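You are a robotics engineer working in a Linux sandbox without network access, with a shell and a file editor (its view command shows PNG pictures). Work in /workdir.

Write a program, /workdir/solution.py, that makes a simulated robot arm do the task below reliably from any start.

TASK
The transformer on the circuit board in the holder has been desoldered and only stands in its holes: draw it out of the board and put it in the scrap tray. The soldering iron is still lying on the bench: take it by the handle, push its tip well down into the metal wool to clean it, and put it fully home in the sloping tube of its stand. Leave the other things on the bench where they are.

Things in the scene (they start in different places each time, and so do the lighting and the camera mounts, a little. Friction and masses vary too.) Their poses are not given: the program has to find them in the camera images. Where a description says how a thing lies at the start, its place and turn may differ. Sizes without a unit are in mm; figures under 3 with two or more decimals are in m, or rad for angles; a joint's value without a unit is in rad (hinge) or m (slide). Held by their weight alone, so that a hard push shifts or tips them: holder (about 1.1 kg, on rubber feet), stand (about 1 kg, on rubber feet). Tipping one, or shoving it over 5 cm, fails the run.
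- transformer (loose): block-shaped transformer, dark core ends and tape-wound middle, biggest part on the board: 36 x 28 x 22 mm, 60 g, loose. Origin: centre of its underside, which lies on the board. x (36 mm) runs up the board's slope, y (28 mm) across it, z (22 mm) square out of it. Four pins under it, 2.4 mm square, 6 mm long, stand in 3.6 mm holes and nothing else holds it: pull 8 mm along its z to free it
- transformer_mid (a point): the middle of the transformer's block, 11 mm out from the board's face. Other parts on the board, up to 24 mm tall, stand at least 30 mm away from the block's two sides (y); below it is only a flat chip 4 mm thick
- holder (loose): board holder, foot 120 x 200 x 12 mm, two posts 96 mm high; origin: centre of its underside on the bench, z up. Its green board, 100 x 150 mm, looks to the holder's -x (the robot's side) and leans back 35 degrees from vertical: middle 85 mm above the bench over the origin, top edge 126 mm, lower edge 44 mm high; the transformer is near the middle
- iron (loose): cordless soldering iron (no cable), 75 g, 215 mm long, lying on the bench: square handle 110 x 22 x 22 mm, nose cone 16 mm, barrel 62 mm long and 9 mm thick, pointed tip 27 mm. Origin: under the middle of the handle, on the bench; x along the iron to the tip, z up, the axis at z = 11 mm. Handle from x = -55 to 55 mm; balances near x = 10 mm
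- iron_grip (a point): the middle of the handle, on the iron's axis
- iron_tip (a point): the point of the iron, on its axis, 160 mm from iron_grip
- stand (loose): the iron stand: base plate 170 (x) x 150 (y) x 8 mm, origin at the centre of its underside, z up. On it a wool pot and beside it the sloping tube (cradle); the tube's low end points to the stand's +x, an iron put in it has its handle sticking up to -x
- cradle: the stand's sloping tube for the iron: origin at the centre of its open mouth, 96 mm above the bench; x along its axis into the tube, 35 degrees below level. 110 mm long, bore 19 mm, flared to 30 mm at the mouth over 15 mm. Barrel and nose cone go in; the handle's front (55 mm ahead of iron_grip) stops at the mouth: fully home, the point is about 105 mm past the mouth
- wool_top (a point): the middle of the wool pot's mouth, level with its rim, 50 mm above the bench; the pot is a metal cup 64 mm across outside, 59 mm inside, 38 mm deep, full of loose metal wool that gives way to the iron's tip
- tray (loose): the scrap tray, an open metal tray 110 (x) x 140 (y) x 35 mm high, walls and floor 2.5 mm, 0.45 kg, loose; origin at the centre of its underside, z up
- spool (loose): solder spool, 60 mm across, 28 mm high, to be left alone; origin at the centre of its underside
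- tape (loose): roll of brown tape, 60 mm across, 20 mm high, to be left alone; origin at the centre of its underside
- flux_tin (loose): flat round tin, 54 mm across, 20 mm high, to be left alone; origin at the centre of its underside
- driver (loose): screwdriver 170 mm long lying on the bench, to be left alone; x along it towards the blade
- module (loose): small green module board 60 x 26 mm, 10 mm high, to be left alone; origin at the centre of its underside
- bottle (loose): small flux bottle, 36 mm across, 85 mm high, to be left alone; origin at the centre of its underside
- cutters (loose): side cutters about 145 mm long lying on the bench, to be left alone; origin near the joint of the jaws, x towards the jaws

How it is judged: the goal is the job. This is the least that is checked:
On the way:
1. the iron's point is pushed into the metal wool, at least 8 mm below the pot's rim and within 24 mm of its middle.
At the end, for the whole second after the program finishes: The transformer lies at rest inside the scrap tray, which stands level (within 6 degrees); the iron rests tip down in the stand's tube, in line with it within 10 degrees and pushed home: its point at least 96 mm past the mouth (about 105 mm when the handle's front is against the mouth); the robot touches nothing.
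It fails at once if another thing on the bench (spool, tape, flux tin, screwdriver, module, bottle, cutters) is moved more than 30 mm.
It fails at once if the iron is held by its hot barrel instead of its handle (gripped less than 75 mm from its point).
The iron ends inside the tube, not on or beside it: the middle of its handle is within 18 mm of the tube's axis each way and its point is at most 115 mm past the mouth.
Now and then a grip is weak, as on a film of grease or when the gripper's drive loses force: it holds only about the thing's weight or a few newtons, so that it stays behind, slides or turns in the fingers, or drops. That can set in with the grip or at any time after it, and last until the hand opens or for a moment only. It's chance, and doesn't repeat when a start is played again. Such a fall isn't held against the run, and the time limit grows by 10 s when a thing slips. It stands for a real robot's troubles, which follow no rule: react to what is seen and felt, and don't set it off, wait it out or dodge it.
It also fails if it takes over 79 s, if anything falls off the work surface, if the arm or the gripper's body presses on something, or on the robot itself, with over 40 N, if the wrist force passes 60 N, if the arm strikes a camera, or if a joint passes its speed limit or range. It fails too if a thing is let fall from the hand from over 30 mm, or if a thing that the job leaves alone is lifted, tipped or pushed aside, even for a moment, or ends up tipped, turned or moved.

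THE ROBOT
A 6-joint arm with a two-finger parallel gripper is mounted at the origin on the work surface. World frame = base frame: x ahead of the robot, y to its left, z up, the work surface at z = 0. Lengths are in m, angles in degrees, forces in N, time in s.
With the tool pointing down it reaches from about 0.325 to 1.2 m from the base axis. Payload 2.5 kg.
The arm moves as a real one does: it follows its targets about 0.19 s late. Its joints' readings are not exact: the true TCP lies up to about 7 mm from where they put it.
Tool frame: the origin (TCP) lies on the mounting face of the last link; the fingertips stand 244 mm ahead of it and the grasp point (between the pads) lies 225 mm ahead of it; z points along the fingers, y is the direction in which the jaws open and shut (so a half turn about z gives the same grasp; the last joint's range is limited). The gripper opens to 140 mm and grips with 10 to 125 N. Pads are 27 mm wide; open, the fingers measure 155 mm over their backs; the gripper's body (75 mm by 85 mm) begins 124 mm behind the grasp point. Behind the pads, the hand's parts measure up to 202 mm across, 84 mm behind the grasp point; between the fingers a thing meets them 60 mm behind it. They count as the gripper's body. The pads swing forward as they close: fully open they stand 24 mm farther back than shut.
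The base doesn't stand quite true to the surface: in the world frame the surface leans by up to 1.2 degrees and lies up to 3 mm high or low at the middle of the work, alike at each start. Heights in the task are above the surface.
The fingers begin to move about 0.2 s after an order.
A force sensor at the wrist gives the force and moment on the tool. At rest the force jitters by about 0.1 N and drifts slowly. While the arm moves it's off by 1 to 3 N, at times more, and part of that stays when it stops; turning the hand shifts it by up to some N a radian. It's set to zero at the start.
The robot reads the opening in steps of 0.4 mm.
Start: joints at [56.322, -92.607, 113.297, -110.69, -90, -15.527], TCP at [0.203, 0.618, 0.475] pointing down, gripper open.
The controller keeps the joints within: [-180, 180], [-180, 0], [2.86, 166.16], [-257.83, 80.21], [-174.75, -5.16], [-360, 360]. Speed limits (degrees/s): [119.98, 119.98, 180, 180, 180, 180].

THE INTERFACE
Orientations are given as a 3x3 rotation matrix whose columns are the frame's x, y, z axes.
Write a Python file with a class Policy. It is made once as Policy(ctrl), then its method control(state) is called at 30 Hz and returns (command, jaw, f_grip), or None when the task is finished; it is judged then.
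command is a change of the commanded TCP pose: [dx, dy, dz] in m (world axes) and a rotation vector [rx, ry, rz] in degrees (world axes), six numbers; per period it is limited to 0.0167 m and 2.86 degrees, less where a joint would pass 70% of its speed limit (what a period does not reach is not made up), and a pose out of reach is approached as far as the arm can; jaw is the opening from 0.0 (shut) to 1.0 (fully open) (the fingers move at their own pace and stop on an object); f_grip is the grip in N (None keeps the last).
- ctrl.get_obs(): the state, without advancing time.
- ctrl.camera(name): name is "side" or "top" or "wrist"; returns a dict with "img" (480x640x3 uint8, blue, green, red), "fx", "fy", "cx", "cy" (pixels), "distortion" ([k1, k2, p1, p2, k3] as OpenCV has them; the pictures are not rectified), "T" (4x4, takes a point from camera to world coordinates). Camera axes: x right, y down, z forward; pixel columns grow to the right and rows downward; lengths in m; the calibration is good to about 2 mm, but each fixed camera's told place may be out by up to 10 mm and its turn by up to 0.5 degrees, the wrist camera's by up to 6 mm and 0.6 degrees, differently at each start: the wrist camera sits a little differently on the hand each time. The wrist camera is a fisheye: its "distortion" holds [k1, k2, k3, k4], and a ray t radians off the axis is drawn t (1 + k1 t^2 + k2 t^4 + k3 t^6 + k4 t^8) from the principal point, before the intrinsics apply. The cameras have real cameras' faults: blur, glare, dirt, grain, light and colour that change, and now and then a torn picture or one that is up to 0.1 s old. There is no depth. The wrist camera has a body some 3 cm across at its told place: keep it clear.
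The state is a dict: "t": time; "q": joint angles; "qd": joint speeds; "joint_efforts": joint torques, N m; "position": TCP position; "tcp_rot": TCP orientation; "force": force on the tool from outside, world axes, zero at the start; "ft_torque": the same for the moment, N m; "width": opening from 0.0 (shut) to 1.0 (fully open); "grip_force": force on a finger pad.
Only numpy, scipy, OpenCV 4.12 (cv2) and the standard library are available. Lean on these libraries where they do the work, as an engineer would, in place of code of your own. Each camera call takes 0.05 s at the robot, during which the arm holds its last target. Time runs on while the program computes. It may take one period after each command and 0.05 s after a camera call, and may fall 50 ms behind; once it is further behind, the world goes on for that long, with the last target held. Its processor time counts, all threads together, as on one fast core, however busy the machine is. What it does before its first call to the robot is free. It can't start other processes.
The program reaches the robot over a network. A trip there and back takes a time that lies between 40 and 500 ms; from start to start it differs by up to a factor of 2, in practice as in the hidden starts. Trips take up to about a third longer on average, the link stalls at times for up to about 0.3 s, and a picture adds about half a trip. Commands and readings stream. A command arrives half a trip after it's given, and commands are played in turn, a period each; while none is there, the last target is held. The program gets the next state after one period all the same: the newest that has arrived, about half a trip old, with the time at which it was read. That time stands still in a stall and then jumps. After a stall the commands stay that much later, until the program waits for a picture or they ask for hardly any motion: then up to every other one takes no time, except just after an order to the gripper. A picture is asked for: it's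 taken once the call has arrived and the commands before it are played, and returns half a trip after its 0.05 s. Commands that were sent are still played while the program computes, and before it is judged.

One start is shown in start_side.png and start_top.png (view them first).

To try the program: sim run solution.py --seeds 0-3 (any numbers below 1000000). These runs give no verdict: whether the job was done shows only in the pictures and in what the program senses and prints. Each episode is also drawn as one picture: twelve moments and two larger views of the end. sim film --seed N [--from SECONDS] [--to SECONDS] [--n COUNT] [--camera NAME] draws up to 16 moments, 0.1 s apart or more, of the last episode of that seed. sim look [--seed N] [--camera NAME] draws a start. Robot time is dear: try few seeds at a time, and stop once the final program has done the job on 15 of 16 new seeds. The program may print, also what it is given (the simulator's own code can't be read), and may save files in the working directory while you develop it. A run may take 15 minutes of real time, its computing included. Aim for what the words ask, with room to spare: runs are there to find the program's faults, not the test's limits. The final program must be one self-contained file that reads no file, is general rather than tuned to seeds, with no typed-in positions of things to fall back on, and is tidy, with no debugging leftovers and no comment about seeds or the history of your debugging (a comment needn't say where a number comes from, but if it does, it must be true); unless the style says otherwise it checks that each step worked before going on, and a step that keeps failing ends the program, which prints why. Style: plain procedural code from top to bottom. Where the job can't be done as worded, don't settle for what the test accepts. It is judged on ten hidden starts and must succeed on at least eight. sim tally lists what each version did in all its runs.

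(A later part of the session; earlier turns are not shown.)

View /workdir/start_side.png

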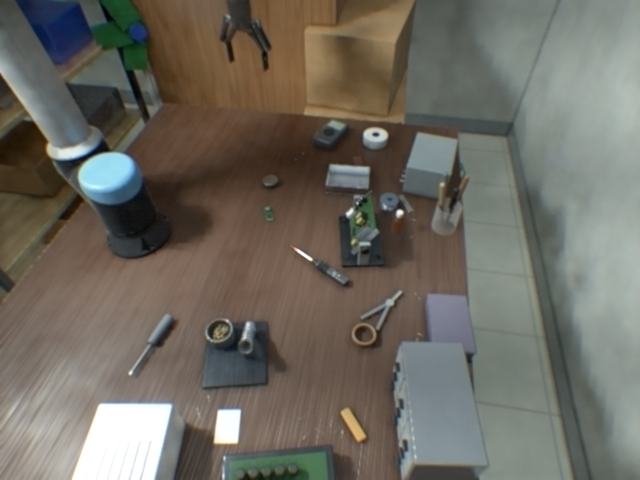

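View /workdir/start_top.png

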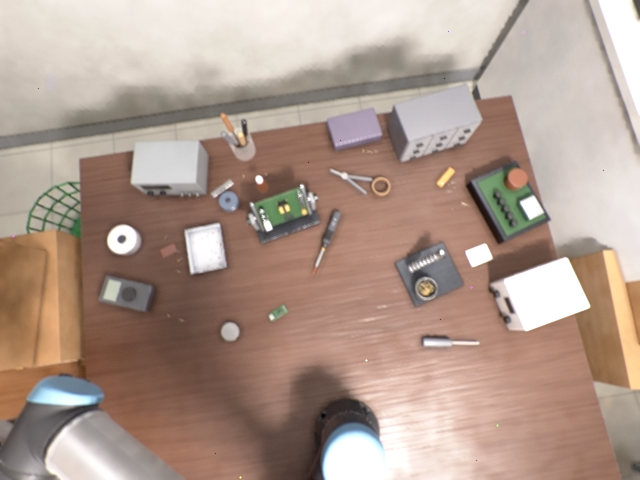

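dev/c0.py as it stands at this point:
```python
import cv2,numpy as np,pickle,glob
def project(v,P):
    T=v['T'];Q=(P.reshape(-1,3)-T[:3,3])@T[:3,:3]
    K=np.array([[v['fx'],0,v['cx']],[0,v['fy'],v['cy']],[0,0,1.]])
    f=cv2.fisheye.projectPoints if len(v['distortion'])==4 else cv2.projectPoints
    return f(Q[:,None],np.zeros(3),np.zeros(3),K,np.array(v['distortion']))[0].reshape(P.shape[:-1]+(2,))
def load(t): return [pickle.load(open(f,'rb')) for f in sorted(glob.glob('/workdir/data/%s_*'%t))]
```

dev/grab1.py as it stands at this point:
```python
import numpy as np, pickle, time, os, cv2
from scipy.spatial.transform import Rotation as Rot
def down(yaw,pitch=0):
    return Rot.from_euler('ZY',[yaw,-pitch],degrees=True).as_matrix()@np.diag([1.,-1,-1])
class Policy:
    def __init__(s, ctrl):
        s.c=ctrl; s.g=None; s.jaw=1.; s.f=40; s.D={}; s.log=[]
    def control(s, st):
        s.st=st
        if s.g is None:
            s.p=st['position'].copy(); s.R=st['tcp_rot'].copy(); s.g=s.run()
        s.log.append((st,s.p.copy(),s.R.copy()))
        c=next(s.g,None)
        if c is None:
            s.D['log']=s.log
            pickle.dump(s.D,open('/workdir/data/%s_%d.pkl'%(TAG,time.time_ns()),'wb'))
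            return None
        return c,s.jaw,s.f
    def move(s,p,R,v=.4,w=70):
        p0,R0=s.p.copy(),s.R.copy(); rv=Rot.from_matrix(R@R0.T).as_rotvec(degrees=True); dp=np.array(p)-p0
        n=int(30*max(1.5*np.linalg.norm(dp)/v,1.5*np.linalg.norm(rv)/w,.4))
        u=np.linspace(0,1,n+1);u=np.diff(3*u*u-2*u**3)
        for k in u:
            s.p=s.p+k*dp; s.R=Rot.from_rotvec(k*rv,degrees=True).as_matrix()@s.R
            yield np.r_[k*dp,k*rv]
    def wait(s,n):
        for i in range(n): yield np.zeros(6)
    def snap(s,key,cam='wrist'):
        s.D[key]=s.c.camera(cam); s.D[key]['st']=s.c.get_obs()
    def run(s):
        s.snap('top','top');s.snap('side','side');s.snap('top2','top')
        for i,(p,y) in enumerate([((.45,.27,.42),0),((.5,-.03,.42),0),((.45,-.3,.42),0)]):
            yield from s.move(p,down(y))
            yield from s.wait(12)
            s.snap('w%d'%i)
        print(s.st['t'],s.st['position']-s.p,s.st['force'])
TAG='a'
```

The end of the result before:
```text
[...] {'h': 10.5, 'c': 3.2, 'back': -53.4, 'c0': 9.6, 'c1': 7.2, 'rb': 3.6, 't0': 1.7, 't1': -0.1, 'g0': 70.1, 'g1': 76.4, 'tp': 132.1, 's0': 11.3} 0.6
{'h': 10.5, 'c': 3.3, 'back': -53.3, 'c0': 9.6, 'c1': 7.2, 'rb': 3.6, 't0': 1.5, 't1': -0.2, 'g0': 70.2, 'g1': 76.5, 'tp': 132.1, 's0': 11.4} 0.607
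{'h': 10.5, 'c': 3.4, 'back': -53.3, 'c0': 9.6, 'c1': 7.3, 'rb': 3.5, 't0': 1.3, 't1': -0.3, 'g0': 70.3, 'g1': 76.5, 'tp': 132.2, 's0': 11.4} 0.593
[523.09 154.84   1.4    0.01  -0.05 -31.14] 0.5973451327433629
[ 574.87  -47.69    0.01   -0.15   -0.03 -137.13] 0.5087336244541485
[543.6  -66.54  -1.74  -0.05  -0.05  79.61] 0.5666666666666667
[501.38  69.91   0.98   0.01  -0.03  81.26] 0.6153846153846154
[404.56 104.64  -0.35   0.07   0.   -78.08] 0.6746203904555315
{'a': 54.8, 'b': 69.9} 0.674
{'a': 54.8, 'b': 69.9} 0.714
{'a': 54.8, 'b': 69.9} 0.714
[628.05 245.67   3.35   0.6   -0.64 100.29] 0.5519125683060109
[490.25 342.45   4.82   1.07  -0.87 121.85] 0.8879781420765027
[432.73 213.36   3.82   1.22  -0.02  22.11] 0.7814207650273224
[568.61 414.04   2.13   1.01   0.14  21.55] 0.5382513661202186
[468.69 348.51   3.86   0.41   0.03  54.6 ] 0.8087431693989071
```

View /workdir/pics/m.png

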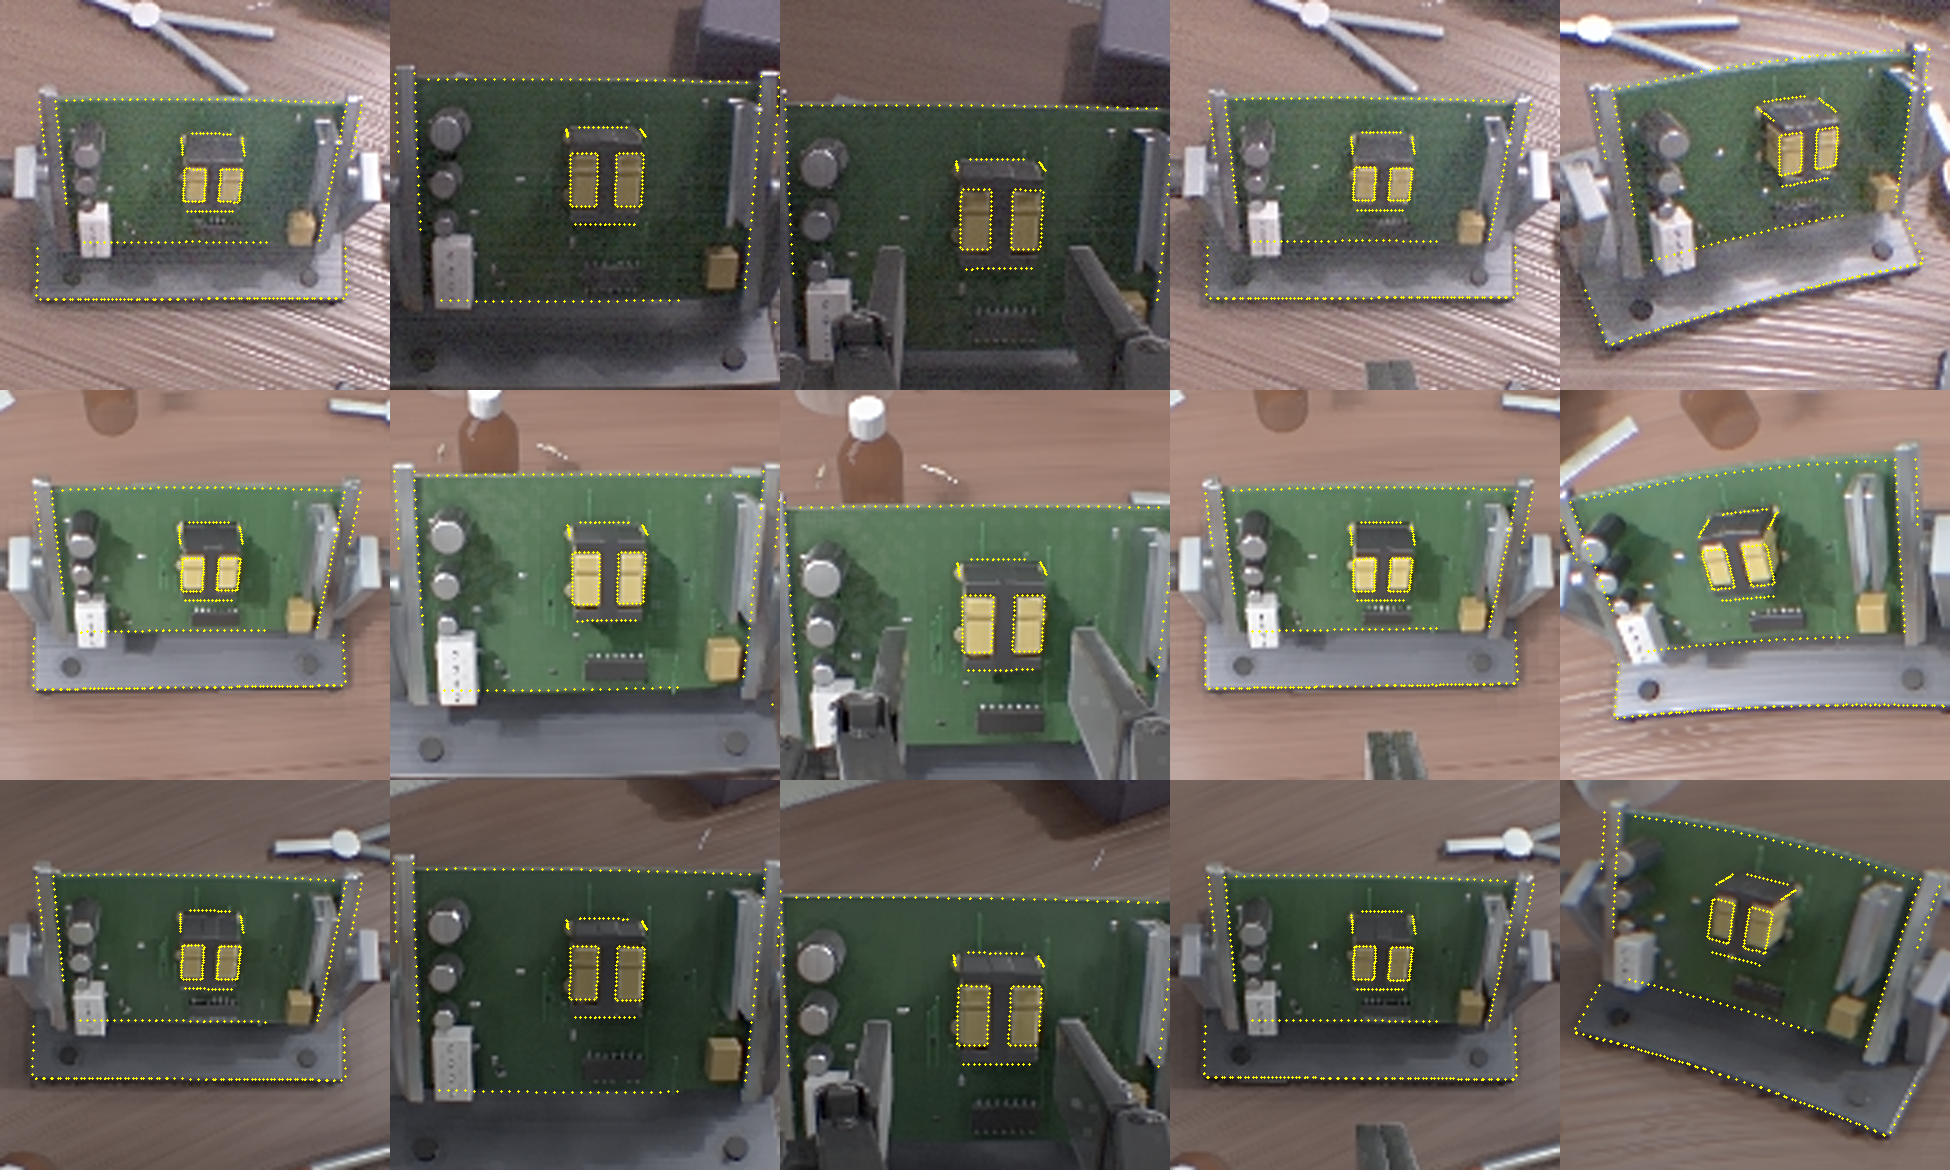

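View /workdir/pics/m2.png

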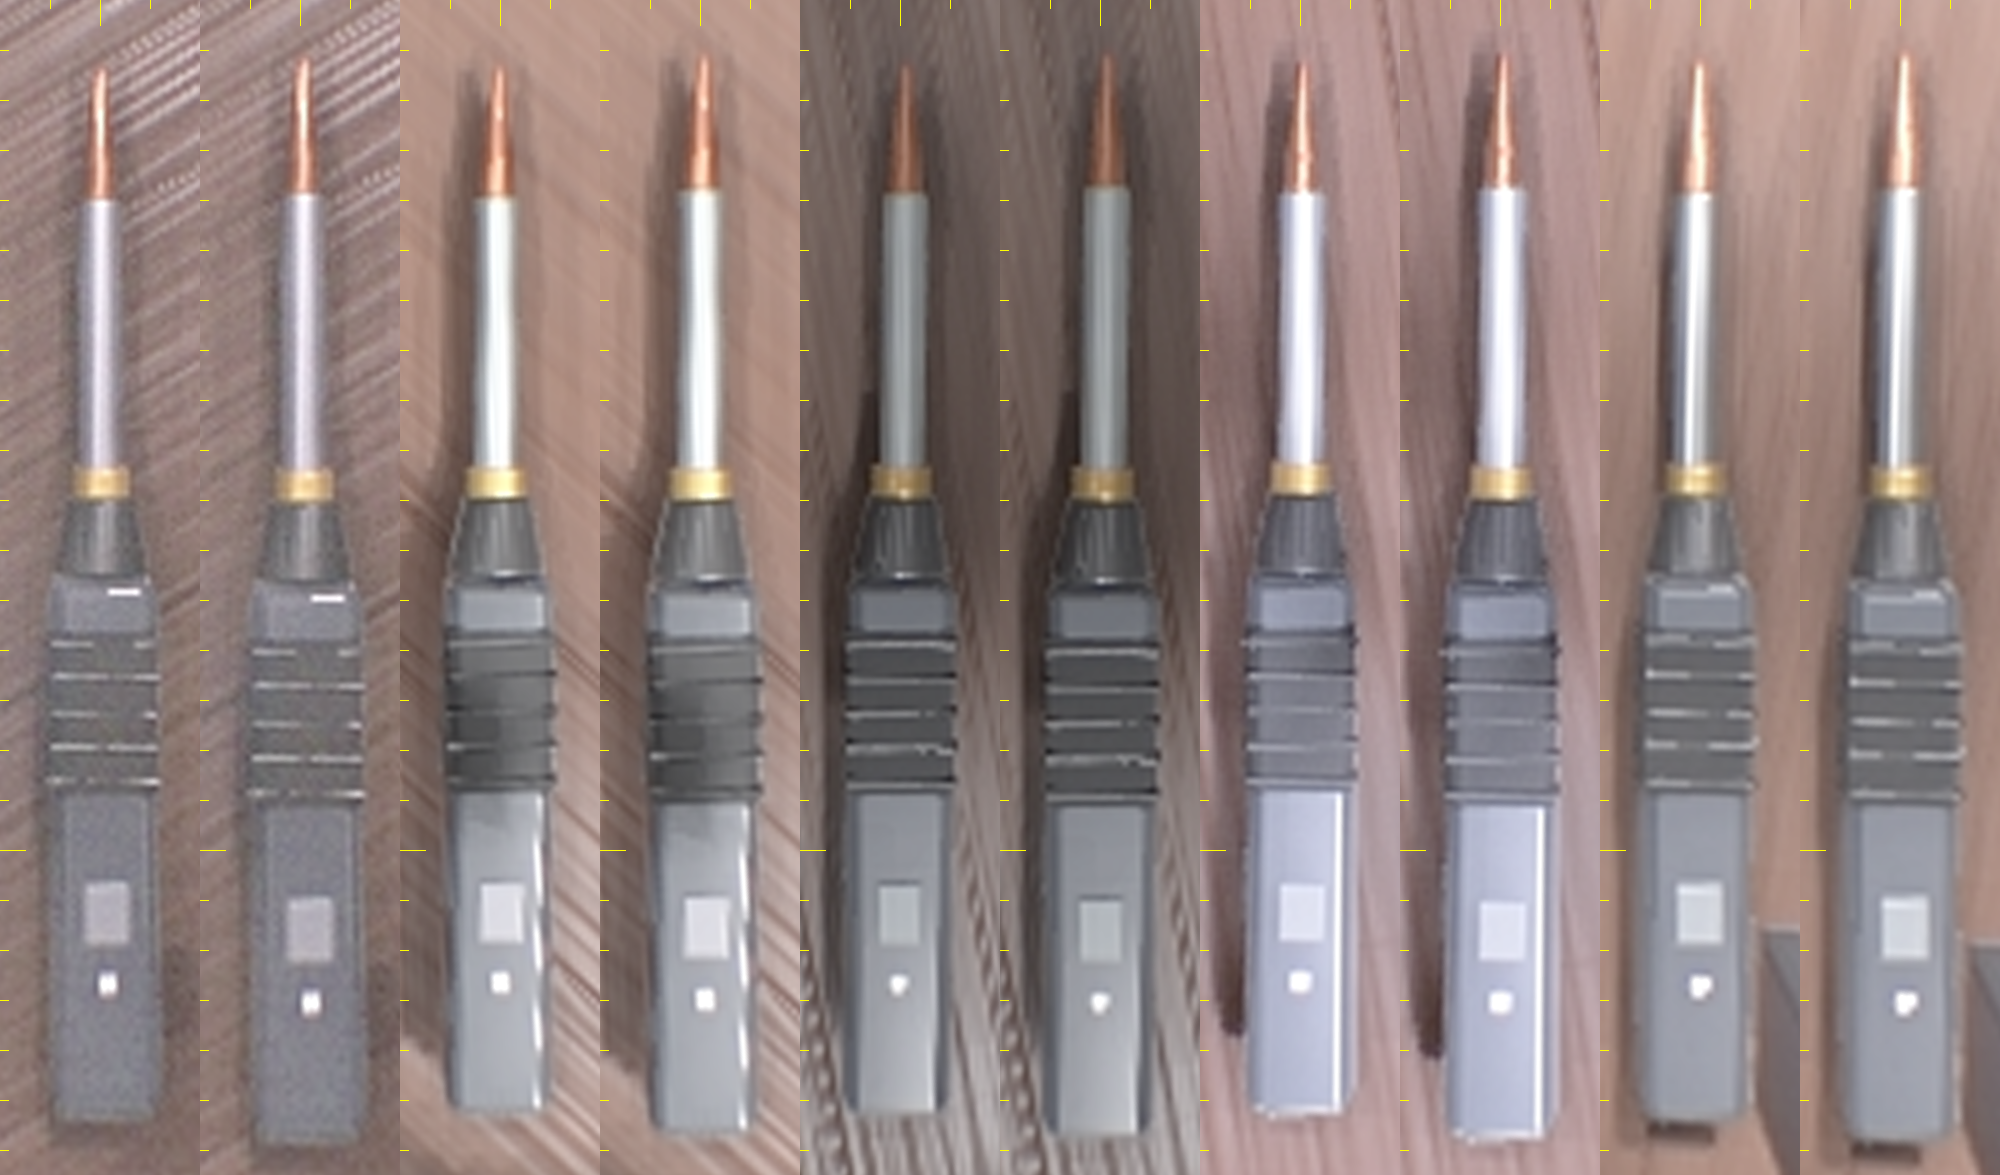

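```bash
cd /workdir; mkdir -p dev/parts; cat > dev/parts/1_head.py <<'E'
"""Scrap the desoldered transformer, clean the soldering iron and put it in its stand.

The things are found by their footprints in a few survey pictures and then measured by
fitting edge models to wrist pictures. The wrist camera is calibrated against the finger
pads, so what it measures is true to the fingers. The steps are generators that yield one
motion command a period; job(), at the bottom, runs them in order.

Poses are 4x4 matrices in m. Shapes, and the arguments of frame(), are in mm and degrees.
"""
from types import SimpleNamespace

import cv2
import numpy as np
from numpy.linalg import inv, norm
from scipy import ndimage
from scipy.spatial.transform import Rotation


class Setback(Exception):
    """A step did not work."""


# ---------------------------------------------------------------- geometry

MM = 0.001


def frame(x=0.0, y=0.0, z=0.0, yaw=0.0, pitch=0.0, roll=0.0):
    T = np.eye(4)
    T[:3, :3] = Rotation.from_euler("ZYX", [yaw, pitch, roll], degrees=True).as_matrix()
    T[:3, 3] = x * MM, y * MM, z * MM
    return T


def twist(v):
    """The pose for a shift (m) and a rotation vector (rad)."""
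    T = np.eye(4)
    T[:3, :3] = cv2.Rodrigues(np.array(v[3:], float))[0]
    T[:3, 3] = v[:3]
    return T


def apply(T, points):
    return np.asarray(points, float) @ T[:3, :3].T + T[:3, 3]


def unit(v):
    return v / norm(v, axis=-1, keepdims=True)


def place(T):
    """Where a pose is, in mm."""
    return T[:3, 3] / MM


def heading(T):
    return np.degrees(np.arctan2(T[1, 0], T[0, 0]))


def at_height(T, z):
    """The pose raised, if need be, to z mm."""
    return frame(z=max(0.0, z - place(T)[2])) @ T


DOWN = frame(roll=180)                      # the hand pointing down, its camera ahead
TCP_TO_HAND = frame(z=225)                  # "hand" poses are those of the grasp point
BOARD = frame(z=85, pitch=-55)              # in the holder's frame
SEAT = BOARD @ frame(12, -6)                # the transformer's origin, in the holder's frame
CRADLE = frame(-35.7, -37.5, 96, pitch=35)  # in the stand's frame
WOOL = frame(39.7, 37, 50)                  # in the stand's frame
IRON_POINT = 160                            # the iron's frame has its origin at iron_grip
HOME = 105                                  # the point's depth in the tube when fully home
TRAVEL_HEIGHT = 200                         # of the grasp point: clears holder and stand
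TRIES = 4

E
cat > dev/parts/2_models.py <<'E'

# ---------------------------------------------------------------- edge models
# A model takes the camera's place in the thing's frame and returns the edges seen from
# there, as rows of point, direction and kind.

STEP, RIDGE = 0, 1  # a border between two areas; a thin bright line


def line(a, b, gap=3.0):
    a, b = np.array(a, float), np.array(b, float)
    n = max(1, round(norm(b - a) / gap))
    points = a + (np.arange(n)[:, None] + 0.5) / n * (b - a)
    return np.c_[points, np.tile([*unit(b - a), STEP], (n, 1))]


def rectangle(x0, x1, y0, y1, z, gap):
    corners = [[x0, y0, z], [x1, y0, z], [x1, y1, z], [x0, y1, z]]
    return np.vstack([line(corners[i - 1], corners[i], gap) for i in range(4)])


def ring(x, radius, eye=None):
    """A bright circle round the x axis; given the eye, only its near side."""
    a = np.linspace(0, 2 * np.pi, int(2.5 * radius), endpoint=False)
    c, s, o = np.cos(a), np.sin(a), np.zeros_like(a)
    edges = np.c_[o + x, radius * c, radius * s, o, -s, c, o + RIDGE]
    return edges if eye is None else edges[np.c_[c, s] @ unit(eye[1:]) > 0.4]


def flanks(eye, x0, r0, x1, r1):
    """The outline of a cone round the x axis."""
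    side = unit(np.cross(eye, [1, 0, 0]))
    return np.vstack([line([x0, 0, 0] + s * r0 * side, [x1, 0, 0] + s * r1 * side) for s in (-1, 1)])


def placed(T, model, eye):
    """The edges of a part that has the pose T in the thing's frame."""
    edges = model(apply(inv(T), eye * MM) / MM)
    return np.c_[apply(T, edges[:, :3] * MM) / MM, edges[:, 3:6] @ T[:3, :3].T, edges[:, 6]]


def unhidden(edges, eye, balls):
    """The edges that are not behind one of the balls (rows of centre and radius)."""
    balls = np.array(balls, float)
    rays, centres = edges[:, :3] - eye, balls[:, :3] - eye
    along = unit(rays) @ centres.T
    covered = ((centres ** 2).sum(1) - along ** 2 < balls[:, 3] ** 2) & (along < norm(rays, axis=1)[:, None])
    return edges[~covered.any(1)]


def pads_model(eye):
    """The outline of the fully open pads, in the hand's frame."""
    return np.vstack([edge for s in (-1, 1) for edge in (
        line([-12, s * 70.5, -7], [12, s * 70.5, -7], 1.5),
        line([-13.5, s * 70.5, -9], [-13.5, s * 70.3, -47], 2),
        line([11.7, s * 77, -10], [11.7, s * 77, -57]),
        line([11.7, s * 71.5, -7], [11.7, s * 74.5, -7], 1))])


def transformer_model(eye):
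    """The two yellow patches of tape on its face and the ends of the core."""
    return np.vstack([rectangle(-10.4, 11.4, 3.8, 14.5, 22, 1.7), rectangle(-10.4, 11.4, -14.5, -3.8, 22, 1.7),
                      line([-18, -13, 20.5], [-18, 13, 20.5], 2), line([18, -11, 0.5], [18, 11, 0.5], 2)])


def board_model(eye):
    return np.vstack([line([50, -70, -2], [50, 70, -2], 4), line([-50, -45, 0], [-50, 50, 0], 4),
                      line([-17, 72.8, 4.3], [55, 72.8, 4.3], 4), line([-45, -72.8, 4.3], [55, -72.8, 4.3], 4),
                      line([18, 81, 4.3], [55, 81, 4.3], 4), line([18, -81, 4.3], [55, -81, 4.3], 4)])


def holder_model(eye):
    foot = [line([-59, -98, 12], [-59, 98, 12], 4)] + [line([-59, y, 12], [-24, y, 12], 4) for y in (-98.4, 98.4)]
    return np.vstack(foot + [placed(BOARD, board_model, eye)])


def loaded_holder_model(eye):
    return np.vstack([holder_model(eye), placed(SEAT, transformer_model, eye)])


def tube_model(eye):
    return np.vstack([ring(19.1 + 12.1 * i, 13.1, eye) for i in range(8)]
                     + [ring(0, 14.3), flanks(eye, 1, 16.2, 15, 11.8), flanks(eye, 20, 12.1, 105, 12.1)])


def stand_model(eye):
    parts = [[*place(WOOL)[:2], 35, 37]] + [[*place(CRADLE @ frame(x)), 17] for x in range(0, 110, 12)]
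    return np.vstack([unhidden(rectangle(-83.6, 83.6, -73.3, 73.3, 8, 5), eye, parts),
                      placed(WOOL @ frame(pitch=90), lambda _: ring(0, 30.7), eye),
                      placed(CRADLE, tube_model, eye)])


def tray_model(eye):
    return rectangle(-55, 55, -70, 70, 35, 4)


def iron_model(eye):
    """The outline and the marks across it: handle's end, sleeve, collar and root of the tip."""
    sides = [line([-50, s * 10.5, z], [49, s * 10.5, z]) for s in (-1, 1) for z in [8 if s * eye[1] < 11 else -8]]
    outline = [flanks(eye, 58, 9.5, 70, 7), flanks(eye, 80, 4, 130, 4), flanks(eye, 136, 3, 156, 1)]
    marks = [line([x, -8, 11], [x, 8, 11], 1.5) for x in (-52.6, 12.2, 43.5)]
    marks += [line([x, -3, 5], [x, 3, 5], 0.6) for x in (71, 77.2, 133)]
    return np.vstack(sides + outline + marks)

E
cat > dev/parts/3_fit.py <<'E'

# ---------------------------------------------------------------- fitting a model to pictures

def project(view, points):
    local = apply(inv(view["T"]), points.reshape(-1, 3))[:, None]
    K = np.array([[view["fx"], 0, view["cx"]], [0, view["fy"], view["cy"]], [0, 0, 1.0]])
    lens = np.asarray(view["distortion"], float)
    to_pixels = cv2.fisheye.projectPoints if len(lens) == 4 else cv2.projectPoints
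    return to_pixels(local, np.zeros(3), np.zeros(3), K, lens)[0].reshape(*points.shape[:-1], 2)


def sample(img, pixels):
    return cv2.remap(img, pixels.astype(np.float32), None, cv2.INTER_LINEAR, borderMode=cv2.BORDER_REPLICATE)


def colour_channels(img):
    """Brightness, redness and yellowness, in logarithms so that the lighting matters little."""
    b, g, r = cv2.split(np.log(cv2.GaussianBlur(img.astype(np.float32), (0, 0), 0.6) + 12))
    return cv2.merge([(b + 2 * g + r) / 4, 2 * (r - g), (g + r) / 2 - b])


def edge_profiles(view, model, T, reach):
    """For each visible model point: the edge strength (0 to 1) along its normal, in half
    pixels up to reach pixels either way, and how a twist of T moves it along that normal."""
    eye = place(inv(T) @ view["T"])
    edges = model(eye)
    if "balls" in view:
        edges = unhidden(edges, eye, np.c_[apply(inv(T), view["balls"][:, :3]), view["balls"][:, 3]] / MM)
    if not len(edges):
        return np.zeros((0, 4 * reach + 1)), np.zeros((0, 6))
    points = edges[:, :3] * MM
    pixels = project(view, apply(T, points))
    along = project(view, apply(T, points + MM * edges[:, 3:6])) - pixels
    usable = (np.abs(pixels - [320, 240]) < [310, 234]).all(1) & (norm(along, axis=1) > 0.12)
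    along = unit(along)
    normal = along @ [[0, 1], [-1, 0]]
    grid = pixels[:, None] + np.arange(-2 * reach - 6, 2 * reach + 7)[:, None] / 2 * normal[:, None]
    profile = np.mean([sample(view["colours"], grid + s * along[:, None]) for s in range(-2, 3)], axis=0)
    step = 2 * norm(ndimage.gaussian_filter1d(profile, 1.2, axis=1, order=1), axis=2)
    ridge = -6 * ndimage.gaussian_filter1d(profile[..., 0], 2.0, axis=1, order=2, truncate=5)
    strength = np.where(edges[:, 6:] == RIDGE, np.maximum(ridge, 0), step)[usable, 6:-6]
    moved = project(view, np.array([apply(T @ twist(e), points) for e in 1e-4 * np.eye(6)]))
    return strength / (strength + 0.12), (((moved - pixels) * normal).sum(2).T / 1e-4)[usable]


def fit(model, views, guess, spread, reach=12):
    """The pose near guess that lays the model on the pictures' edges, and the share of the
    model that then lies on one. spread is how far off guess may be along and about its own
    axes (mm, degrees), reach how far to look in the pictures (pixels)."""
    spread = np.r_[np.array(spread[:3]) * MM, np.radians(spread[3:])]

    def measure(x, reach):
        strength, slope = zip(*[edge_profiles(v, model, guess @ twist(x * spread), reach) for v in views])
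        return np.vstack(strength), np.vstack(slope) * spread

    # A narrowing random search finds the right edges among their neighbours.
    strength, slope = measure(np.zeros(6), reach)
    if len(strength) < 20:
        return guess, 0.0
    rng = np.random.default_rng(0)
    best = np.zeros((1, 6))
    for size, blur in ((1.2, 3), (0.5, 2.5), (0.25, 1.5), (0.12, 1)):
        tries = np.vstack([best, best[rng.integers(len(best), size=1000)] + size * rng.normal(size=(1000, 6))])
        columns = np.clip(np.rint(2 * (tries @ slope.T + reach)), 0, 4 * reach).astype(int)
        score = ndimage.gaussian_filter1d(strength, blur, axis=1)[np.arange(len(strength)), columns].mean(1)
        best = tries[np.argsort(0.001 * (tries ** 2).sum(1) - score)[:12]]

    # Robust least squares on the nearest edges finishes it.
    x = best[0]
    for reach in (3, 2, 2):
        strength, slope = measure(x, reach)
        if len(strength) < 20:
            return guess, 0.0
        nearness = np.exp(-0.25 * np.linspace(-1, 1, strength.shape[1]) ** 2)
        peak = 1 + (strength * nearness)[:, 1:-1].argmax(1)
        a, b, c = (strength[np.arange(len(peak)), peak + k] for k in (-1, 0, 1))
        offset = (peak + np.clip(0.5 * (a - c) / np.minimum(a - 2 * b + c, -1e-6), -1, 1)) / 2 - reach
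        trust = b * (b >= np.maximum(a, c))
        dx = np.zeros(6)
        for _ in range(8):
            w = trust / (1 + ((slope @ dx - offset) / 0.6) ** 2)
            dx = np.linalg.solve(slope.T * w @ slope + np.eye(6), slope.T @ (w * offset) - x)
        x = x + dx
    return guess @ twist(x * spread), np.mean((trust > 0.2) & (np.abs(slope @ dx - offset) < 0.8))


# ---------------------------------------------------------------- searching the bench

CELL = 4.0
MAP_X, MAP_Y = np.meshgrid(np.arange(240, 940, CELL), np.arange(-620, 620, CELL), indexing="ij")
WITHIN_REACH = np.abs(np.hypot(MAP_X, MAP_Y) - 610) < 290


def box_outline(x, y):
    return np.array([[-x, -y], [x, -y], [x, y], [-x, y]]) / 2


IRON_OUTLINE = np.array([[-55, -11], [55, -11], [71, -4.5], [140, -4.5], [140, 4.5], [71, 4.5], [55, 11], [-55, 11]])


def from_above(view, z):
    """The picture's colours laid out on the map, taking all it shows to be z mm high."""
    grid = np.dstack([MAP_X, MAP_Y, np.full_like(MAP_X, z)]) * MM
    return sample(cv2.GaussianBlur(view["colours"], (0, 0), 0.7), project(view, grid))


def bench_map(views, z):
    """Per cell: how surely it is not bare (red-brown) bench, and the direction of its edge.
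    Glare and tall things fall on different cells in different views, and so drop out."""
    bare, edges = [], []
    for view in views:
        colours = from_above(view, z)
        low, high = np.percentile(colours[..., 1], [8, 60])
        bare.append(np.clip((colours[..., 1] - low) / (high - low + 1e-6), 0, 1).astype(np.float32))
        both = np.dstack([colours[..., 0], 0.7 * bare[-1]])
        gx, gy = cv2.Sobel(both, -1, 1, 0, scale=1 / 8), cv2.Sobel(both, -1, 0, 1, scale=1 / 8)
        edges.append(np.dstack([(gx * gx - gy * gy).sum(2), (2 * gx * gy).sum(2)])
                     / ((gx * gx + gy * gy).sum(2) + 0.06 ** 2)[..., None])
    return np.dstack([1 - np.sort(bare, 0)[-2:].mean(0), np.mean(edges, 0)])


def footprint(outline, yaw):
    """What bench_map shows round a thing with this outline."""
    r = int(norm(outline, axis=1).max() / CELL) + 6
    corners = (outline @ frame(yaw=yaw)[:2, :2].T / CELL + r) * 3 + 1
    fine = cv2.fillPoly(np.zeros((6 * r + 3, 6 * r + 3), np.float32), [np.int32(corners[:, ::-1] * 16)], 1, shift=4)
    inside = cv2.resize(fine, (2 * r + 1, 2 * r + 1), interpolation=cv2.INTER_AREA)
    around = cv2.dilate(inside, np.ones((7, 7))) - inside
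    soft = cv2.GaussianBlur(inside, (0, 0), 0.7)
    gx, gy = cv2.Sobel(soft, -1, 1, 0), cv2.Sobel(soft, -1, 0, 1)
    edges = np.dstack([gx * gx - gy * gy, 2 * gx * gy]) / (gx * gx + gy * gy).sum()
    return np.dstack([inside / inside.sum() - around / around.sum(), 1.5 * edges])


def candidates(bench, outline, yaws, count=3):
    """The likeliest places (x, y, yaw) of a footprint, best first."""
    scores = np.array([cv2.filter2D(bench[..., k], -1, shape[..., k], borderType=cv2.BORDER_CONSTANT)
                       for shape in (footprint(outline, yaw) for yaw in yaws) for k in range(3)])
    scores = scores.reshape(len(yaws), 3, *MAP_X.shape).sum(1)
    best = scores.max(0) * WITHIN_REACH
    for _ in range(count):
        cell = np.unravel_index(best.argmax(), best.shape)
        yield MAP_X[cell], MAP_Y[cell], yaws[scores[:, cell[0], cell[1]].argmax()]
        best[np.hypot(MAP_X - MAP_X[cell], MAP_Y - MAP_Y[cell]) < 50] = 0


def find(name, model, views, places, turns=(0,), z=0.0, enough=0.45):
    """The pose at the first of the places where the model, in one of its turns, fits well."""
    tried = []
    for x, y, yaw in places:
        tried += [fit(model, views, frame(x, y, z, yaw + turn), (6, 6, 5, 0.7, 0.7, 2.5)) for turn in turns]
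        pose, quality = max(tried, key=lambda result: result[1])
        if quality > enough:
            break
    if quality < 0.7 * enough:
        raise Setback(f"the {name} is not to be seen")
    return pose

E
cat > dev/parts/4_robot.py <<'E'

# ---------------------------------------------------------------- moving and looking

RATE = 30
LINKS = ((0.1807, 0, 90), (0, -0.6127, 0), (0, -0.5716, 0), (0.1742, 0, 90), (0.1199, 0, -90), (0.1166, 0, 0))
LINK_FRAMES = [frame(x=a / MM, z=d / MM, roll=alpha) for d, a, alpha in LINKS]  # Denavit-Hartenberg
JOINT_SPEEDS = 0.6 * np.radians([120, 120, 180, 180, 180, 180])
TURN_SPEED = np.radians(80)
STILL = np.zeros(6)


def tcp_step(a, b):
    """The TCP's shift and rotation vector between two hand poses."""
    a, b = a @ inv(TCP_TO_HAND), b @ inv(TCP_TO_HAND)
    return np.r_[b[:3, 3] - a[:3, 3], Rotation.from_matrix(b[:3, :3] @ a[:3, :3].T).as_rotvec()]


def joint_step(q, step):
    T, axes = np.diag([-1.0, -1, 1, 1]), []
    for angle, link in zip(q, LINK_FRAMES):
        axes.append(T[:3, 2:])
        T = T @ twist([0, 0, 0, 0, 0, angle]) @ link
    direction, origin = np.moveaxis(axes, 2, 0)
    return np.linalg.solve(np.c_[np.cross(direction, T[:3, 3] - origin), direction].T, step)


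def measured_hand(state):
    T = np.eye(4)
    T[:3, :3], T[:3, 3] = state["tcp_rot"], state["position"]
    return T @ TCP_TO_HAND


def plan(start, q, goals, speed, blend):
    """Hand poses, one a period, along straight legs through the goals. The pace is held
    below the controller's limits, since it drops what it cannot follow."""
    poses, times = [start], [0.0]
    for goal in goals:
        origin = poses[-1]
        shift, turn = goal[:3, 3] - origin[:3, 3], tcp_step(origin, goal)[3:]
        if abs(q[5] - turn[2]) > np.radians(320):  # the last joint would run out: turn the other way
            turn = turn - 2 * np.pi * unit(turn)
        n = 1 + int(norm(shift) / 0.02 + norm(turn) / 0.1)
        for k in np.arange(1, n + 1) / n:
            pose = twist(np.r_[0, 0, 0, k * turn]) @ origin
            pose[:3, 3] = origin[:3, 3] + k * shift
            step = tcp_step(poses[-1], pose)
            dq = joint_step(q, step)
            q = q + dq
            times.append(times[-1] + max(norm(step[:3]) / (speed * MM), norm(step[3:]) / TURN_SPEED,
                                         np.max(np.abs(dq) / JOINT_SPEEDS), 1e-6))
            poses.append(pose)
    quats = Rotation.from_matrix(np.array(poses)[:, :3, :3]).as_quat()
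    quats[1:] *= np.cumprod(np.sign((quats[1:] * quats[:-1]).sum(1)))[:, None]
    ticks = np.arange(-blend, np.ceil(times[-1] * RATE) + blend + 1) / RATE
    path = np.array([np.convolve(np.interp(ticks, times, column), np.ones(blend) / blend, "valid")
                     for column in np.c_[np.array(poses)[:, :3, 3], quats].T]).T[2:-1]
    result = np.tile(np.eye(4), (len(path), 1, 1))
    result[:, :3, 3], result[:, :3, :3] = path[:, :3], Rotation.from_quat(path[:, 3:]).as_matrix()
    return result


def step_to(rig, pose):
    step = tcp_step(rig.hand, pose)
    rig.hand = pose
    yield np.r_[step[:3], np.degrees(step[3:])]


def pause(seconds):
    for _ in range(round(seconds * RATE)):
        yield STILL


def settle(rig, until=None):
    """Wait for the arm to arrive. Returns whether until() came true meanwhile."""
    for _ in range(2 * RATE):
        if until and until():
            return True
        error = tcp_step(rig.hand, measured_hand(rig.state))
        if norm(error[:3]) < 1.0 * MM and norm(error[3:]) < 0.003:
            return False
        yield STILL
    rig.hand = measured_hand(rig.state)
    return False


def move(rig, *goals, speed=450, blend=9, limit=None):
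    """Move the hand through the goals (speed in mm/s) and wait for it. If the force changes
    by more than limit, go back to where that happened and return True."""
    zero = rig.state["force"]

    def touched():
        return limit is not None and norm(rig.state["force"] - zero) > limit

    for pose in plan(rig.hand, np.radians(rig.state["q"]), goals, speed, blend):
        if touched():
            break
        yield from step_to(rig, pose)
    if not (yield from settle(rig, touched)):
        return False
    yield from move(rig, measured_hand(rig.state), speed=150, blend=2)
    return True


def travel(rig, goal, *onward, height=TRAVEL_HEIGHT):
    """Move to the goal by way of a safe height."""
    yield from move(rig, at_height(rig.hand, height), at_height(goal, height), goal, *onward)


def opening(rig):
    return 140 * rig.state["width"]


def open_hand(rig, width):
    rig.jaw = width / 140
    for _ in range(3 * RATE):
        if abs(opening(rig) - width) < 3:
            return
        yield STILL
    raise Setback("the fingers do not reach their opening")


def close_hand(rig, force):
    rig.jaw, rig.grip = 0.0, force
    widths = [opening(rig)]
    for _ in range(3 * RATE):
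        time = rig.state["t"]
        yield STILL
        if rig.state["t"] > time:
            widths.append(opening(rig))
        if len(widths) > 4 and widths[-1] < widths[0] - 2 and np.ptp(widths[-4:]) < 0.5:
            return


def look(rig):
    """A wrist picture, with the hand's pose and the balls that stand for what the hand hides."""
    view = dict(rig.ctrl.camera("wrist"))
    view["colours"] = colour_channels(view["img"])
    view["hand"] = view["T"] @ inv(rig.told_mount)
    view["T"] = view["hand"] @ rig.mount
    half, tip = opening(rig) / 2, 19 - 24 * rig.state["width"] ** 2
    pads = [[x, s * (half + 4), tip - back, 9] for s in (-1, 1) for x in (-7, 7) for back in range(7, 70, 12)]
    links = [[0, y, tip - back, r] for back, r in ((80, 24), (120, 40)) for y in np.linspace(-1, 1, 9) * (half + 40)]
    balls = np.array(pads + links) * MM
    view["balls"] = np.c_[apply(view["hand"], balls[:, :3]), balls[:, 3]]
    return view


def measure(rig, name, model, guess, spread, reach=12, enough=0.35):
    """Fit a model to a fresh picture; a poor picture is taken again."""
    for _ in range(3):
        view = look(rig)
        pose, quality = fit(model, [view], guess, spread, reach)
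        if quality > enough:
            return pose, view
    raise Setback(f"the {name} is not where it should be")

E
cat > dev/parts/5_job.py <<'E'

# ---------------------------------------------------------------- survey

def survey_pictures(rig):
    views = []
    for y in (270, 0, -270):
        yield from travel(rig, frame(430, y, TRAVEL_HEIGHT) @ DOWN)
        views.append(look(rig))
    return views


def calibrate_camera(rig, views):
    """Correct the wrist camera's mount so that the pads are seen where they are."""
    at_lens = frame(*place(rig.told_mount))
    in_camera = [{**view, "T": np.eye(4), "balls": np.array([[0, 0, -1.0, 0]])} for view in views]
    pose, quality = fit(lambda eye: placed(inv(at_lens), pads_model, eye), in_camera,
                        inv(rig.told_mount) @ at_lens, (3.5, 3.5, 3.5, 0.3, 0.3, 0.3), 14)
    if quality < 0.4:
        raise Setback("the finger pads are not to be seen")
    rig.mount = at_lens @ inv(pose)
    for view in views:
        view["T"] = view["hand"] @ rig.mount


def survey(rig):
    top = dict(rig.ctrl.camera("top"))
    top["colours"] = colour_channels(top["img"])
    views = yield from survey_pictures(rig)
    calibrate_camera(rig, views)
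    low, high = bench_map(views + [top], 11), bench_map(views + [top], 35)
    rig.survey = views
    rig.tray = find("tray", tray_model, views, candidates(high, box_outline(110, 140), range(0, 180, 6)))
    rig.stand = find("stand", stand_model, views, candidates(low, box_outline(170, 150), range(0, 180, 6)), (0, 180))
    rig.holder = find("holder", loaded_holder_model, views, candidates(low, box_outline(120, 200), range(-72, 73, 6)))
    rig.iron = find("iron", iron_model, views, candidates(low, IRON_OUTLINE, range(0, 360, 5)), z=11)


# ---------------------------------------------------------------- the transformer

TRANSFORMER_GRASP = frame(5, 0, 26.5, pitch=25) @ DOWN


def draw_out(rig):
    rig.jaw = 50 / 140
    seat = rig.holder @ SEAT
    yield from travel(rig, seat @ frame(z=45) @ TRANSFORMER_GRASP)
    rig.holder, view = measure(rig, "holder", loaded_holder_model, rig.holder, (3, 3, 3, 0.5, 0.5, 1))
    seat, quality = fit(transformer_model, [view], rig.holder @ SEAT, (3, 3, 0.5, 0.1, 0.1, 0.3))
    if (yield from move(rig, seat @ TRANSFORMER_GRASP, speed=70, limit=8)):
        raise Setback("the fingers met something at the transformer")
    yield from close_hand(rig, 25)
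    yield from pause(.3)
    yield from move(rig, seat @ frame(z=10) @ TRANSFORMER_GRASP, speed=20, limit=10)
    yield from move(rig, seat @ frame(z=40) @ TRANSFORMER_GRASP, speed=100)
    look(rig)
    rig.held = inv(TRANSFORMER_GRASP)


def lay_in_tray(rig):
    yaw = min((heading(rig.tray) + 90 * k for k in range(-4, 5)), key=lambda a: abs(a - heading(rig.hand)))
    spot = frame(*place(rig.tray), yaw) @ frame(z=2.5 + 6 + 3)
    yield from travel(rig, spot @ frame(z=60) @ inv(rig.held))
    rig.tray, view = measure(rig, "tray", tray_model, rig.tray, (3, 3, 2, 0.5, 0.5, 1))
    fit(transformer_model, [view], view["hand"] @ rig.held, (3, 1, 3, 0.5, 5, 0.5))
    spot = frame(*place(rig.tray), yaw) @ frame(z=2.5 + 6 + 3)
    yield from move(rig, spot @ inv(rig.held), speed=100, limit=8)
    yield from open_hand(rig, 48)
    yield from move(rig, frame(z=70) @ rig.hand)
    look(rig)


# ---------------------------------------------------------------- the iron

IRON_GRASP = frame(10, 0, 13) @ DOWN


def pick_up_iron(rig):
    rig.jaw = 48 / 140
    yield from travel(rig, frame(z=45) @ rig.iron @ IRON_GRASP)
    iron, view = measure(rig, "iron", iron_model, rig.iron, (3, 3, 2, 0.3, 0.3, 1))
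    iron, _ = fit(iron_model, rig.survey + [view], iron, (2, 2, 3, 0.3, 0.5, 1), 4)
    rig.iron, _ = fit(iron_model, [view], iron, (2, 2, 0.7, 0.1, 0.1, 1), 4)
    if (yield from move(rig, rig.iron @ IRON_GRASP, speed=70, limit=8)):
        raise Setback("the fingers met something at the iron")
    yield from close_hand(rig, 60)
    rig.held = inv(IRON_GRASP)
    yield from move(rig, frame(z=25) @ rig.hand, speed=150)
    check_iron(rig)


def check_iron(rig):
    pose, view = measure(rig, "iron", iron_model, rig.hand @ rig.held, (2, 1, 1, 0.5, 1, 0.5))
    return view


def clean_tip(rig):
    def hand_at(depth):
        return rig.stand @ WOOL @ frame(3, 0, -25, pitch=55) @ frame(depth - IRON_POINT) @ inv(rig.held)
    yield from travel(rig, hand_at(-70), height=220)
    view = check_iron(rig)
    rig.stand, _ = fit(stand_model, [view], rig.stand, (3, 3, 3, 0.5, 0.5, 1))
    yield from move(rig, hand_at(-35), speed=150)
    yield from move(rig, hand_at(0), speed=40, limit=12)
    view = check_iron(rig)
    fit(stand_model, [view], rig.stand, (3, 3, 3, 0.5, 0.5, 1))
    yield from move(rig, hand_at(-70), speed=150)


def stow_iron(rig):
    def hand_at(depth, up=0):
        return rig.stand @ CRADLE @ frame(depth - IRON_POINT, 0, up) @ inv(rig.held)
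    yield from move(rig, frame(z=45) @ rig.hand, hand_at(-15, 45), hand_at(-12))
    view = check_iron(rig)
    rig.stand, _ = fit(stand_model, [view], rig.stand, (3, 3, 3, 0.5, 0.5, 1))
    yield from move(rig, hand_at(-8), hand_at(95), speed=60, limit=8)
    view = check_iron(rig)
    fit(stand_model, [view], rig.stand, (3, 3, 3, 0.5, 0.5, 1))
    yield from move(rig, hand_at(110), speed=6, blend=2, limit=4)
    look(rig)
    yield from open_hand(rig, 48)
    yield from move(rig, rig.hand @ frame(z=-50), speed=200)
    view = look(rig)
    fit(stand_model, [view], rig.stand, (3, 3, 3, 0.5, 0.5, 1))
    fit(iron_model, [view], rig.stand @ CRADLE @ frame(HOME - IRON_POINT), (4, 2, 3, 2, 3, 2))


def job(rig):
    try:
        yield from survey(rig)
        yield from draw_out(rig)
        yield from lay_in_tray(rig)
        yield from pick_up_iron(rig)
        yield from clean_tip(rig)
        yield from stow_iron(rig)
    except Setback as why:
        print(f"Giving up: {why}")

E
cat > dev/parts/6_policy.py <<'E'

class Policy:
    def __init__(self, ctrl):
        state = ctrl.get_obs()
        hand = measured_hand(state)
        mount = inv(hand) @ ctrl.camera("wrist")["T"]
        self.rig = SimpleNamespace(ctrl=ctrl, state=state, hand=hand, jaw=1.0, grip=25.0,
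                                   told_mount=mount, mount=mount)
        self.steps = job(self.rig)

    def control(self, state):
        self.rig.state = state
        command = next(self.steps, None)
        return None if command is None else (command, self.rig.jaw, self.rig.grip)
E
cat > dev/wrap.txt <<'E'

import pickle as _pk, time as _tm, sys as _sys, traceback as _tb
_D=dict(log=[],views=[],fits=[],ev=[]);_R=[None]
def _now(): return _R[0].state['t'] if _R[0] else 0
_look=look
def look(rig):
    v=_look(rig);v['id']=len(_D['views']);v['t']=_now();v['width']=opening(rig);_D['views'].append(v);return v
_fit=fit
def fit(model,views,guess,spread,reach=12):
    T,q=_fit(model,views,guess,spread,reach)
    _D['fits'].append(dict(t=_now(),model=model.__name__,ids=[v.get('id') for v in views],guess=guess,T=T,q=q,spread=spread,by=_sys._getframe(1).f_code.co_name))
    return T,q
def _traced(f):
    def g(*a,**k):
        _D['ev'].append((_now(),f.__name__,len(_D['log'])));return f(*a,**k)
    g.__name__=f.__name__
    return g
for _n in 'survey draw_out lay_in_tray pick_up_iron clean_tip stow_iron close_hand open_hand lay_iron_down find_iron find_transformer pick_up_transformer check_stowed'.split():
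    if _n in globals(): globals()[_n]=_traced(globals()[_n])
def _inject(rig,state,out): return out
_P=Policy
class Policy(_P):
    def __init__(s,ctrl):
        _P.__init__(s,ctrl);_R[0]=s.rig;s.name='/workdir/data/%s_%d.pkl'%(_TAG,_tm.time_ns());s.saved=0
    def save(s):
        D=dict(_D,views=[{k:x for k,x in v.items() if k!='colours'} for v in _D['views']],rig={k:v for k,v in vars(s.rig).items() if isinstance(v,np.ndarray)})
        _pk.dump(D,open(s.name,'wb'))
    def control(s,state):
        try: out=_P.control(s,state)
        except Exception: _tb.print_exc(file=_sys.stdout);out=None
        if out is not None: out=_inject(s.rig,state,out)
        _D['log'].append((state['t'],*state['force'],opening(s.rig),state['grip_force'],*place(measured_hand(state)),*place(s.rig.hand),*state['q'],s.rig.jaw))
        if out is None or len(_D['views'])>s.saved+3: s.saved=len(_D['views']);s.save()
        if out is None: print(' '.join('%s@%.1f'%(e[1],e[0]) for e in _D['ev'] if 'hand' not in e[1]),'end@%.1f'%state['t'])
        return out
E
cat > dev/mk.sh <<'E'
cd /workdir; cat dev/parts/*.py > solution.py; (cat solution.py dev/wrap.txt; echo "_TAG='$1'"; [ -n "$2" ] && cat $2) > dev/run.py; python3 -c "import solution"; rm -rf __pycache__
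E
sh dev/mk.sh c; cd dev; cat > t.py <<'E'
import sys;sys.path.insert(0,'..');sys.dont_write_bytecode=True
import solution as S,time
from solution import *
from c0 import load
np.set_printoptions(precision=1,suppress=True,linewidth=200)
f0=S.fit;Q=[]
def ff(*a,**k):
    r=f0(*a,**k);Q.append(round(float(r[1]),2));return r
S.fit=ff
for d in load('a')+load('b'):
    told=inv(measured_hand(d['w0']['st']))@d['w0']['T']
    rig=SimpleNamespace(told_mount=told,mount=told,state=d['w0']['st'])
    it=iter([d[k] for k in('top','w0','w1','w2')]);rig.ctrl=SimpleNamespace(camera=lambda n:next(it))
    S.travel=lambda *a:iter(())
    t=time.process_time();Q.clear()
    try: list(S.survey(rig))
    except Setback as e: print(e,Q);continue
    print('%.1f'%(time.process_time()-t),*[np.r_[place(T),heading(T)] for T in(rig.tray,rig.stand,rig.holder,rig.iron)],Q)
E
python3 t.py
```

```text
3.1 [ 540.8 -359.3   -7.   125.1] [480.9 242.4   6.1  74.3] [694.6  87.   -0.6  -4.5] [579.9 -58.7  11.4 174.2] [0.78, 0.82, 0.5, 0.25, 0.54, 0.6]
3.1 [396.5 354.5   3.8  86.9] [ 447.2 -327.1   -3.9   91.5] [659.2 113.7  -0.9  38.8] [471.9 -40.4  12.7  18.9] [0.85, 0.72, 0.55, 0.25, 0.59, 0.62]
3.2 [ 422.9 -400.3   -3.8  112. ] [443.9 235.9   3.8  79.1] [614.   98.   -0.9 -12.9] [469.9  -7.6  11.9 -27.9] [0.86, 0.81, 0.54, 0.25, 0.52, 0.55]
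4.7 [ 462.1 -206.3   -3.    72. ] [606.2 218.3   2.5  90.6] [651.1 -84.4  -2.8  -1.4] [534.5  23.3  10.6 100.9] [0.76, 0.55, 0.43, 0.2, 0.19, 0.17, 0.14, 0.22, 0.42, 0.2, 0.21, 0.41, 0.35, 0.25]
3.1 [533.6 380.7   3.2 162.5] [ 534.3 -308.    -3.2   89.6] [703.7 -45.8  -3.5 -10.2] [ 590.    89.2   11.7 -122.1] [0.76, 0.72, 0.63, 0.24, 0.58, 0.59]
3.1 [ 532.6 -294.3   -5.2  122.8] [555.  237.7   2.4  81.6] [695.9  12.5  -2.9 -21.5] [433.5  15.3  12.8  -8.7] [0.75, 0.63, 0.49, 0.25, 0.52, 0.51]
3.1 [595.7 392.    1.8  64.2] [ 578.8 -271.1   -3.3   83.4] [670.4  67.2  -2.3  11. ] [584.8 -90.4  11.3 165.9] [0.65, 0.71, 0.6, 0.23, 0.63, 0.63]
3.5 [ 467.1 -301.1   -4.3  124. ] [563.7 407.7   4.2 101.7] [660.  -33.4  -2.1  -3.7] [ 527.3   69.3   12.1 -131.6] [0.88, 0.71, 0.46, 0.22, 0.39, 0.26, 0.29, 0.59]
3.1 [ 571.6 -182.6    1.5   50.5] [449.8 270.6   4.4  82.5] [675.8  -3.6   0.7  -5.4] [424.1  10.7  15.2   5. ] [0.65, 0.61, 0.5, 0.19, 0.48, 0.61]
3.4 [ 530.9 -295.4   -3.2   35.6] [513.  284.4   4.   76.5] [674.7   5.2  -0.5  22.1] [522.8 -26.9  11.3 133.3] [0.77, 0.86, 0.55, 0.21, 0.55, 0.55]
3.5 [617.1 215.1   0.6 122.5] [ 485.2 -262.7   -3.6   85.1] [ 689.8 -123.4   -4.9  -10.9] [428.2 -37.   13.1  -4.5] [0.86, 0.61, 0.57, 0.21, 0.44, 0.17, 0.17, 0.56]
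3.1 [579.9 355.2   0.6 170.6] [ 471.3 -258.3   -1.1   90.8] [545.1 116.6   0.3  20.4] [ 570.1  -74.8   11.2 -153.2] [0.86, 0.73, 0.56, 0.21, 0.61, 0.61]
3.2 [628.5 245.9   3.3 100.2] [ 515.8 -273.2   -4.3   76.5] [678.  -80.8  -3.1  19.9] [ 281.1 -178.2   13.5  -39.7] [0.81, 0.56, 0.47, 0.2, 0.45, 0.43, 0.56]
3.1 [490.2 342.8   4.4 121.7] [ 620.7 -210.    -1.9  100.4] [650.3 132.9   0.1  -2.5] [ 576.9  -47.3   11.  -137.6] [0.78, 0.79, 0.57, 0.22, 0.53, 0.54]
3.8 [433.  213.8   3.6  22.2] [ 619.  -247.7   -5.    91.3] [703.9  85.3  -1.8 -24.9] [543.3 -66.8   8.   79.6] [0.75, 0.74, 0.59, 0.16, 0.42, 0.21, 0.22, 0.42, 0.35, 0.17]
the holder is not to be seen [0.7, 0.57, 0.53, 0.21, 0.3, 0.11, 0.14]
3.2 [468.6 348.6   3.2  54.6] [ 401.6 -358.4   -2.1   96.3] [543.8  87.8   0.1   2.7] [406.1 103.9  13.  -78.9] [0.86, 0.79, 0.55, 0.2, 0.57, 0.49]
```

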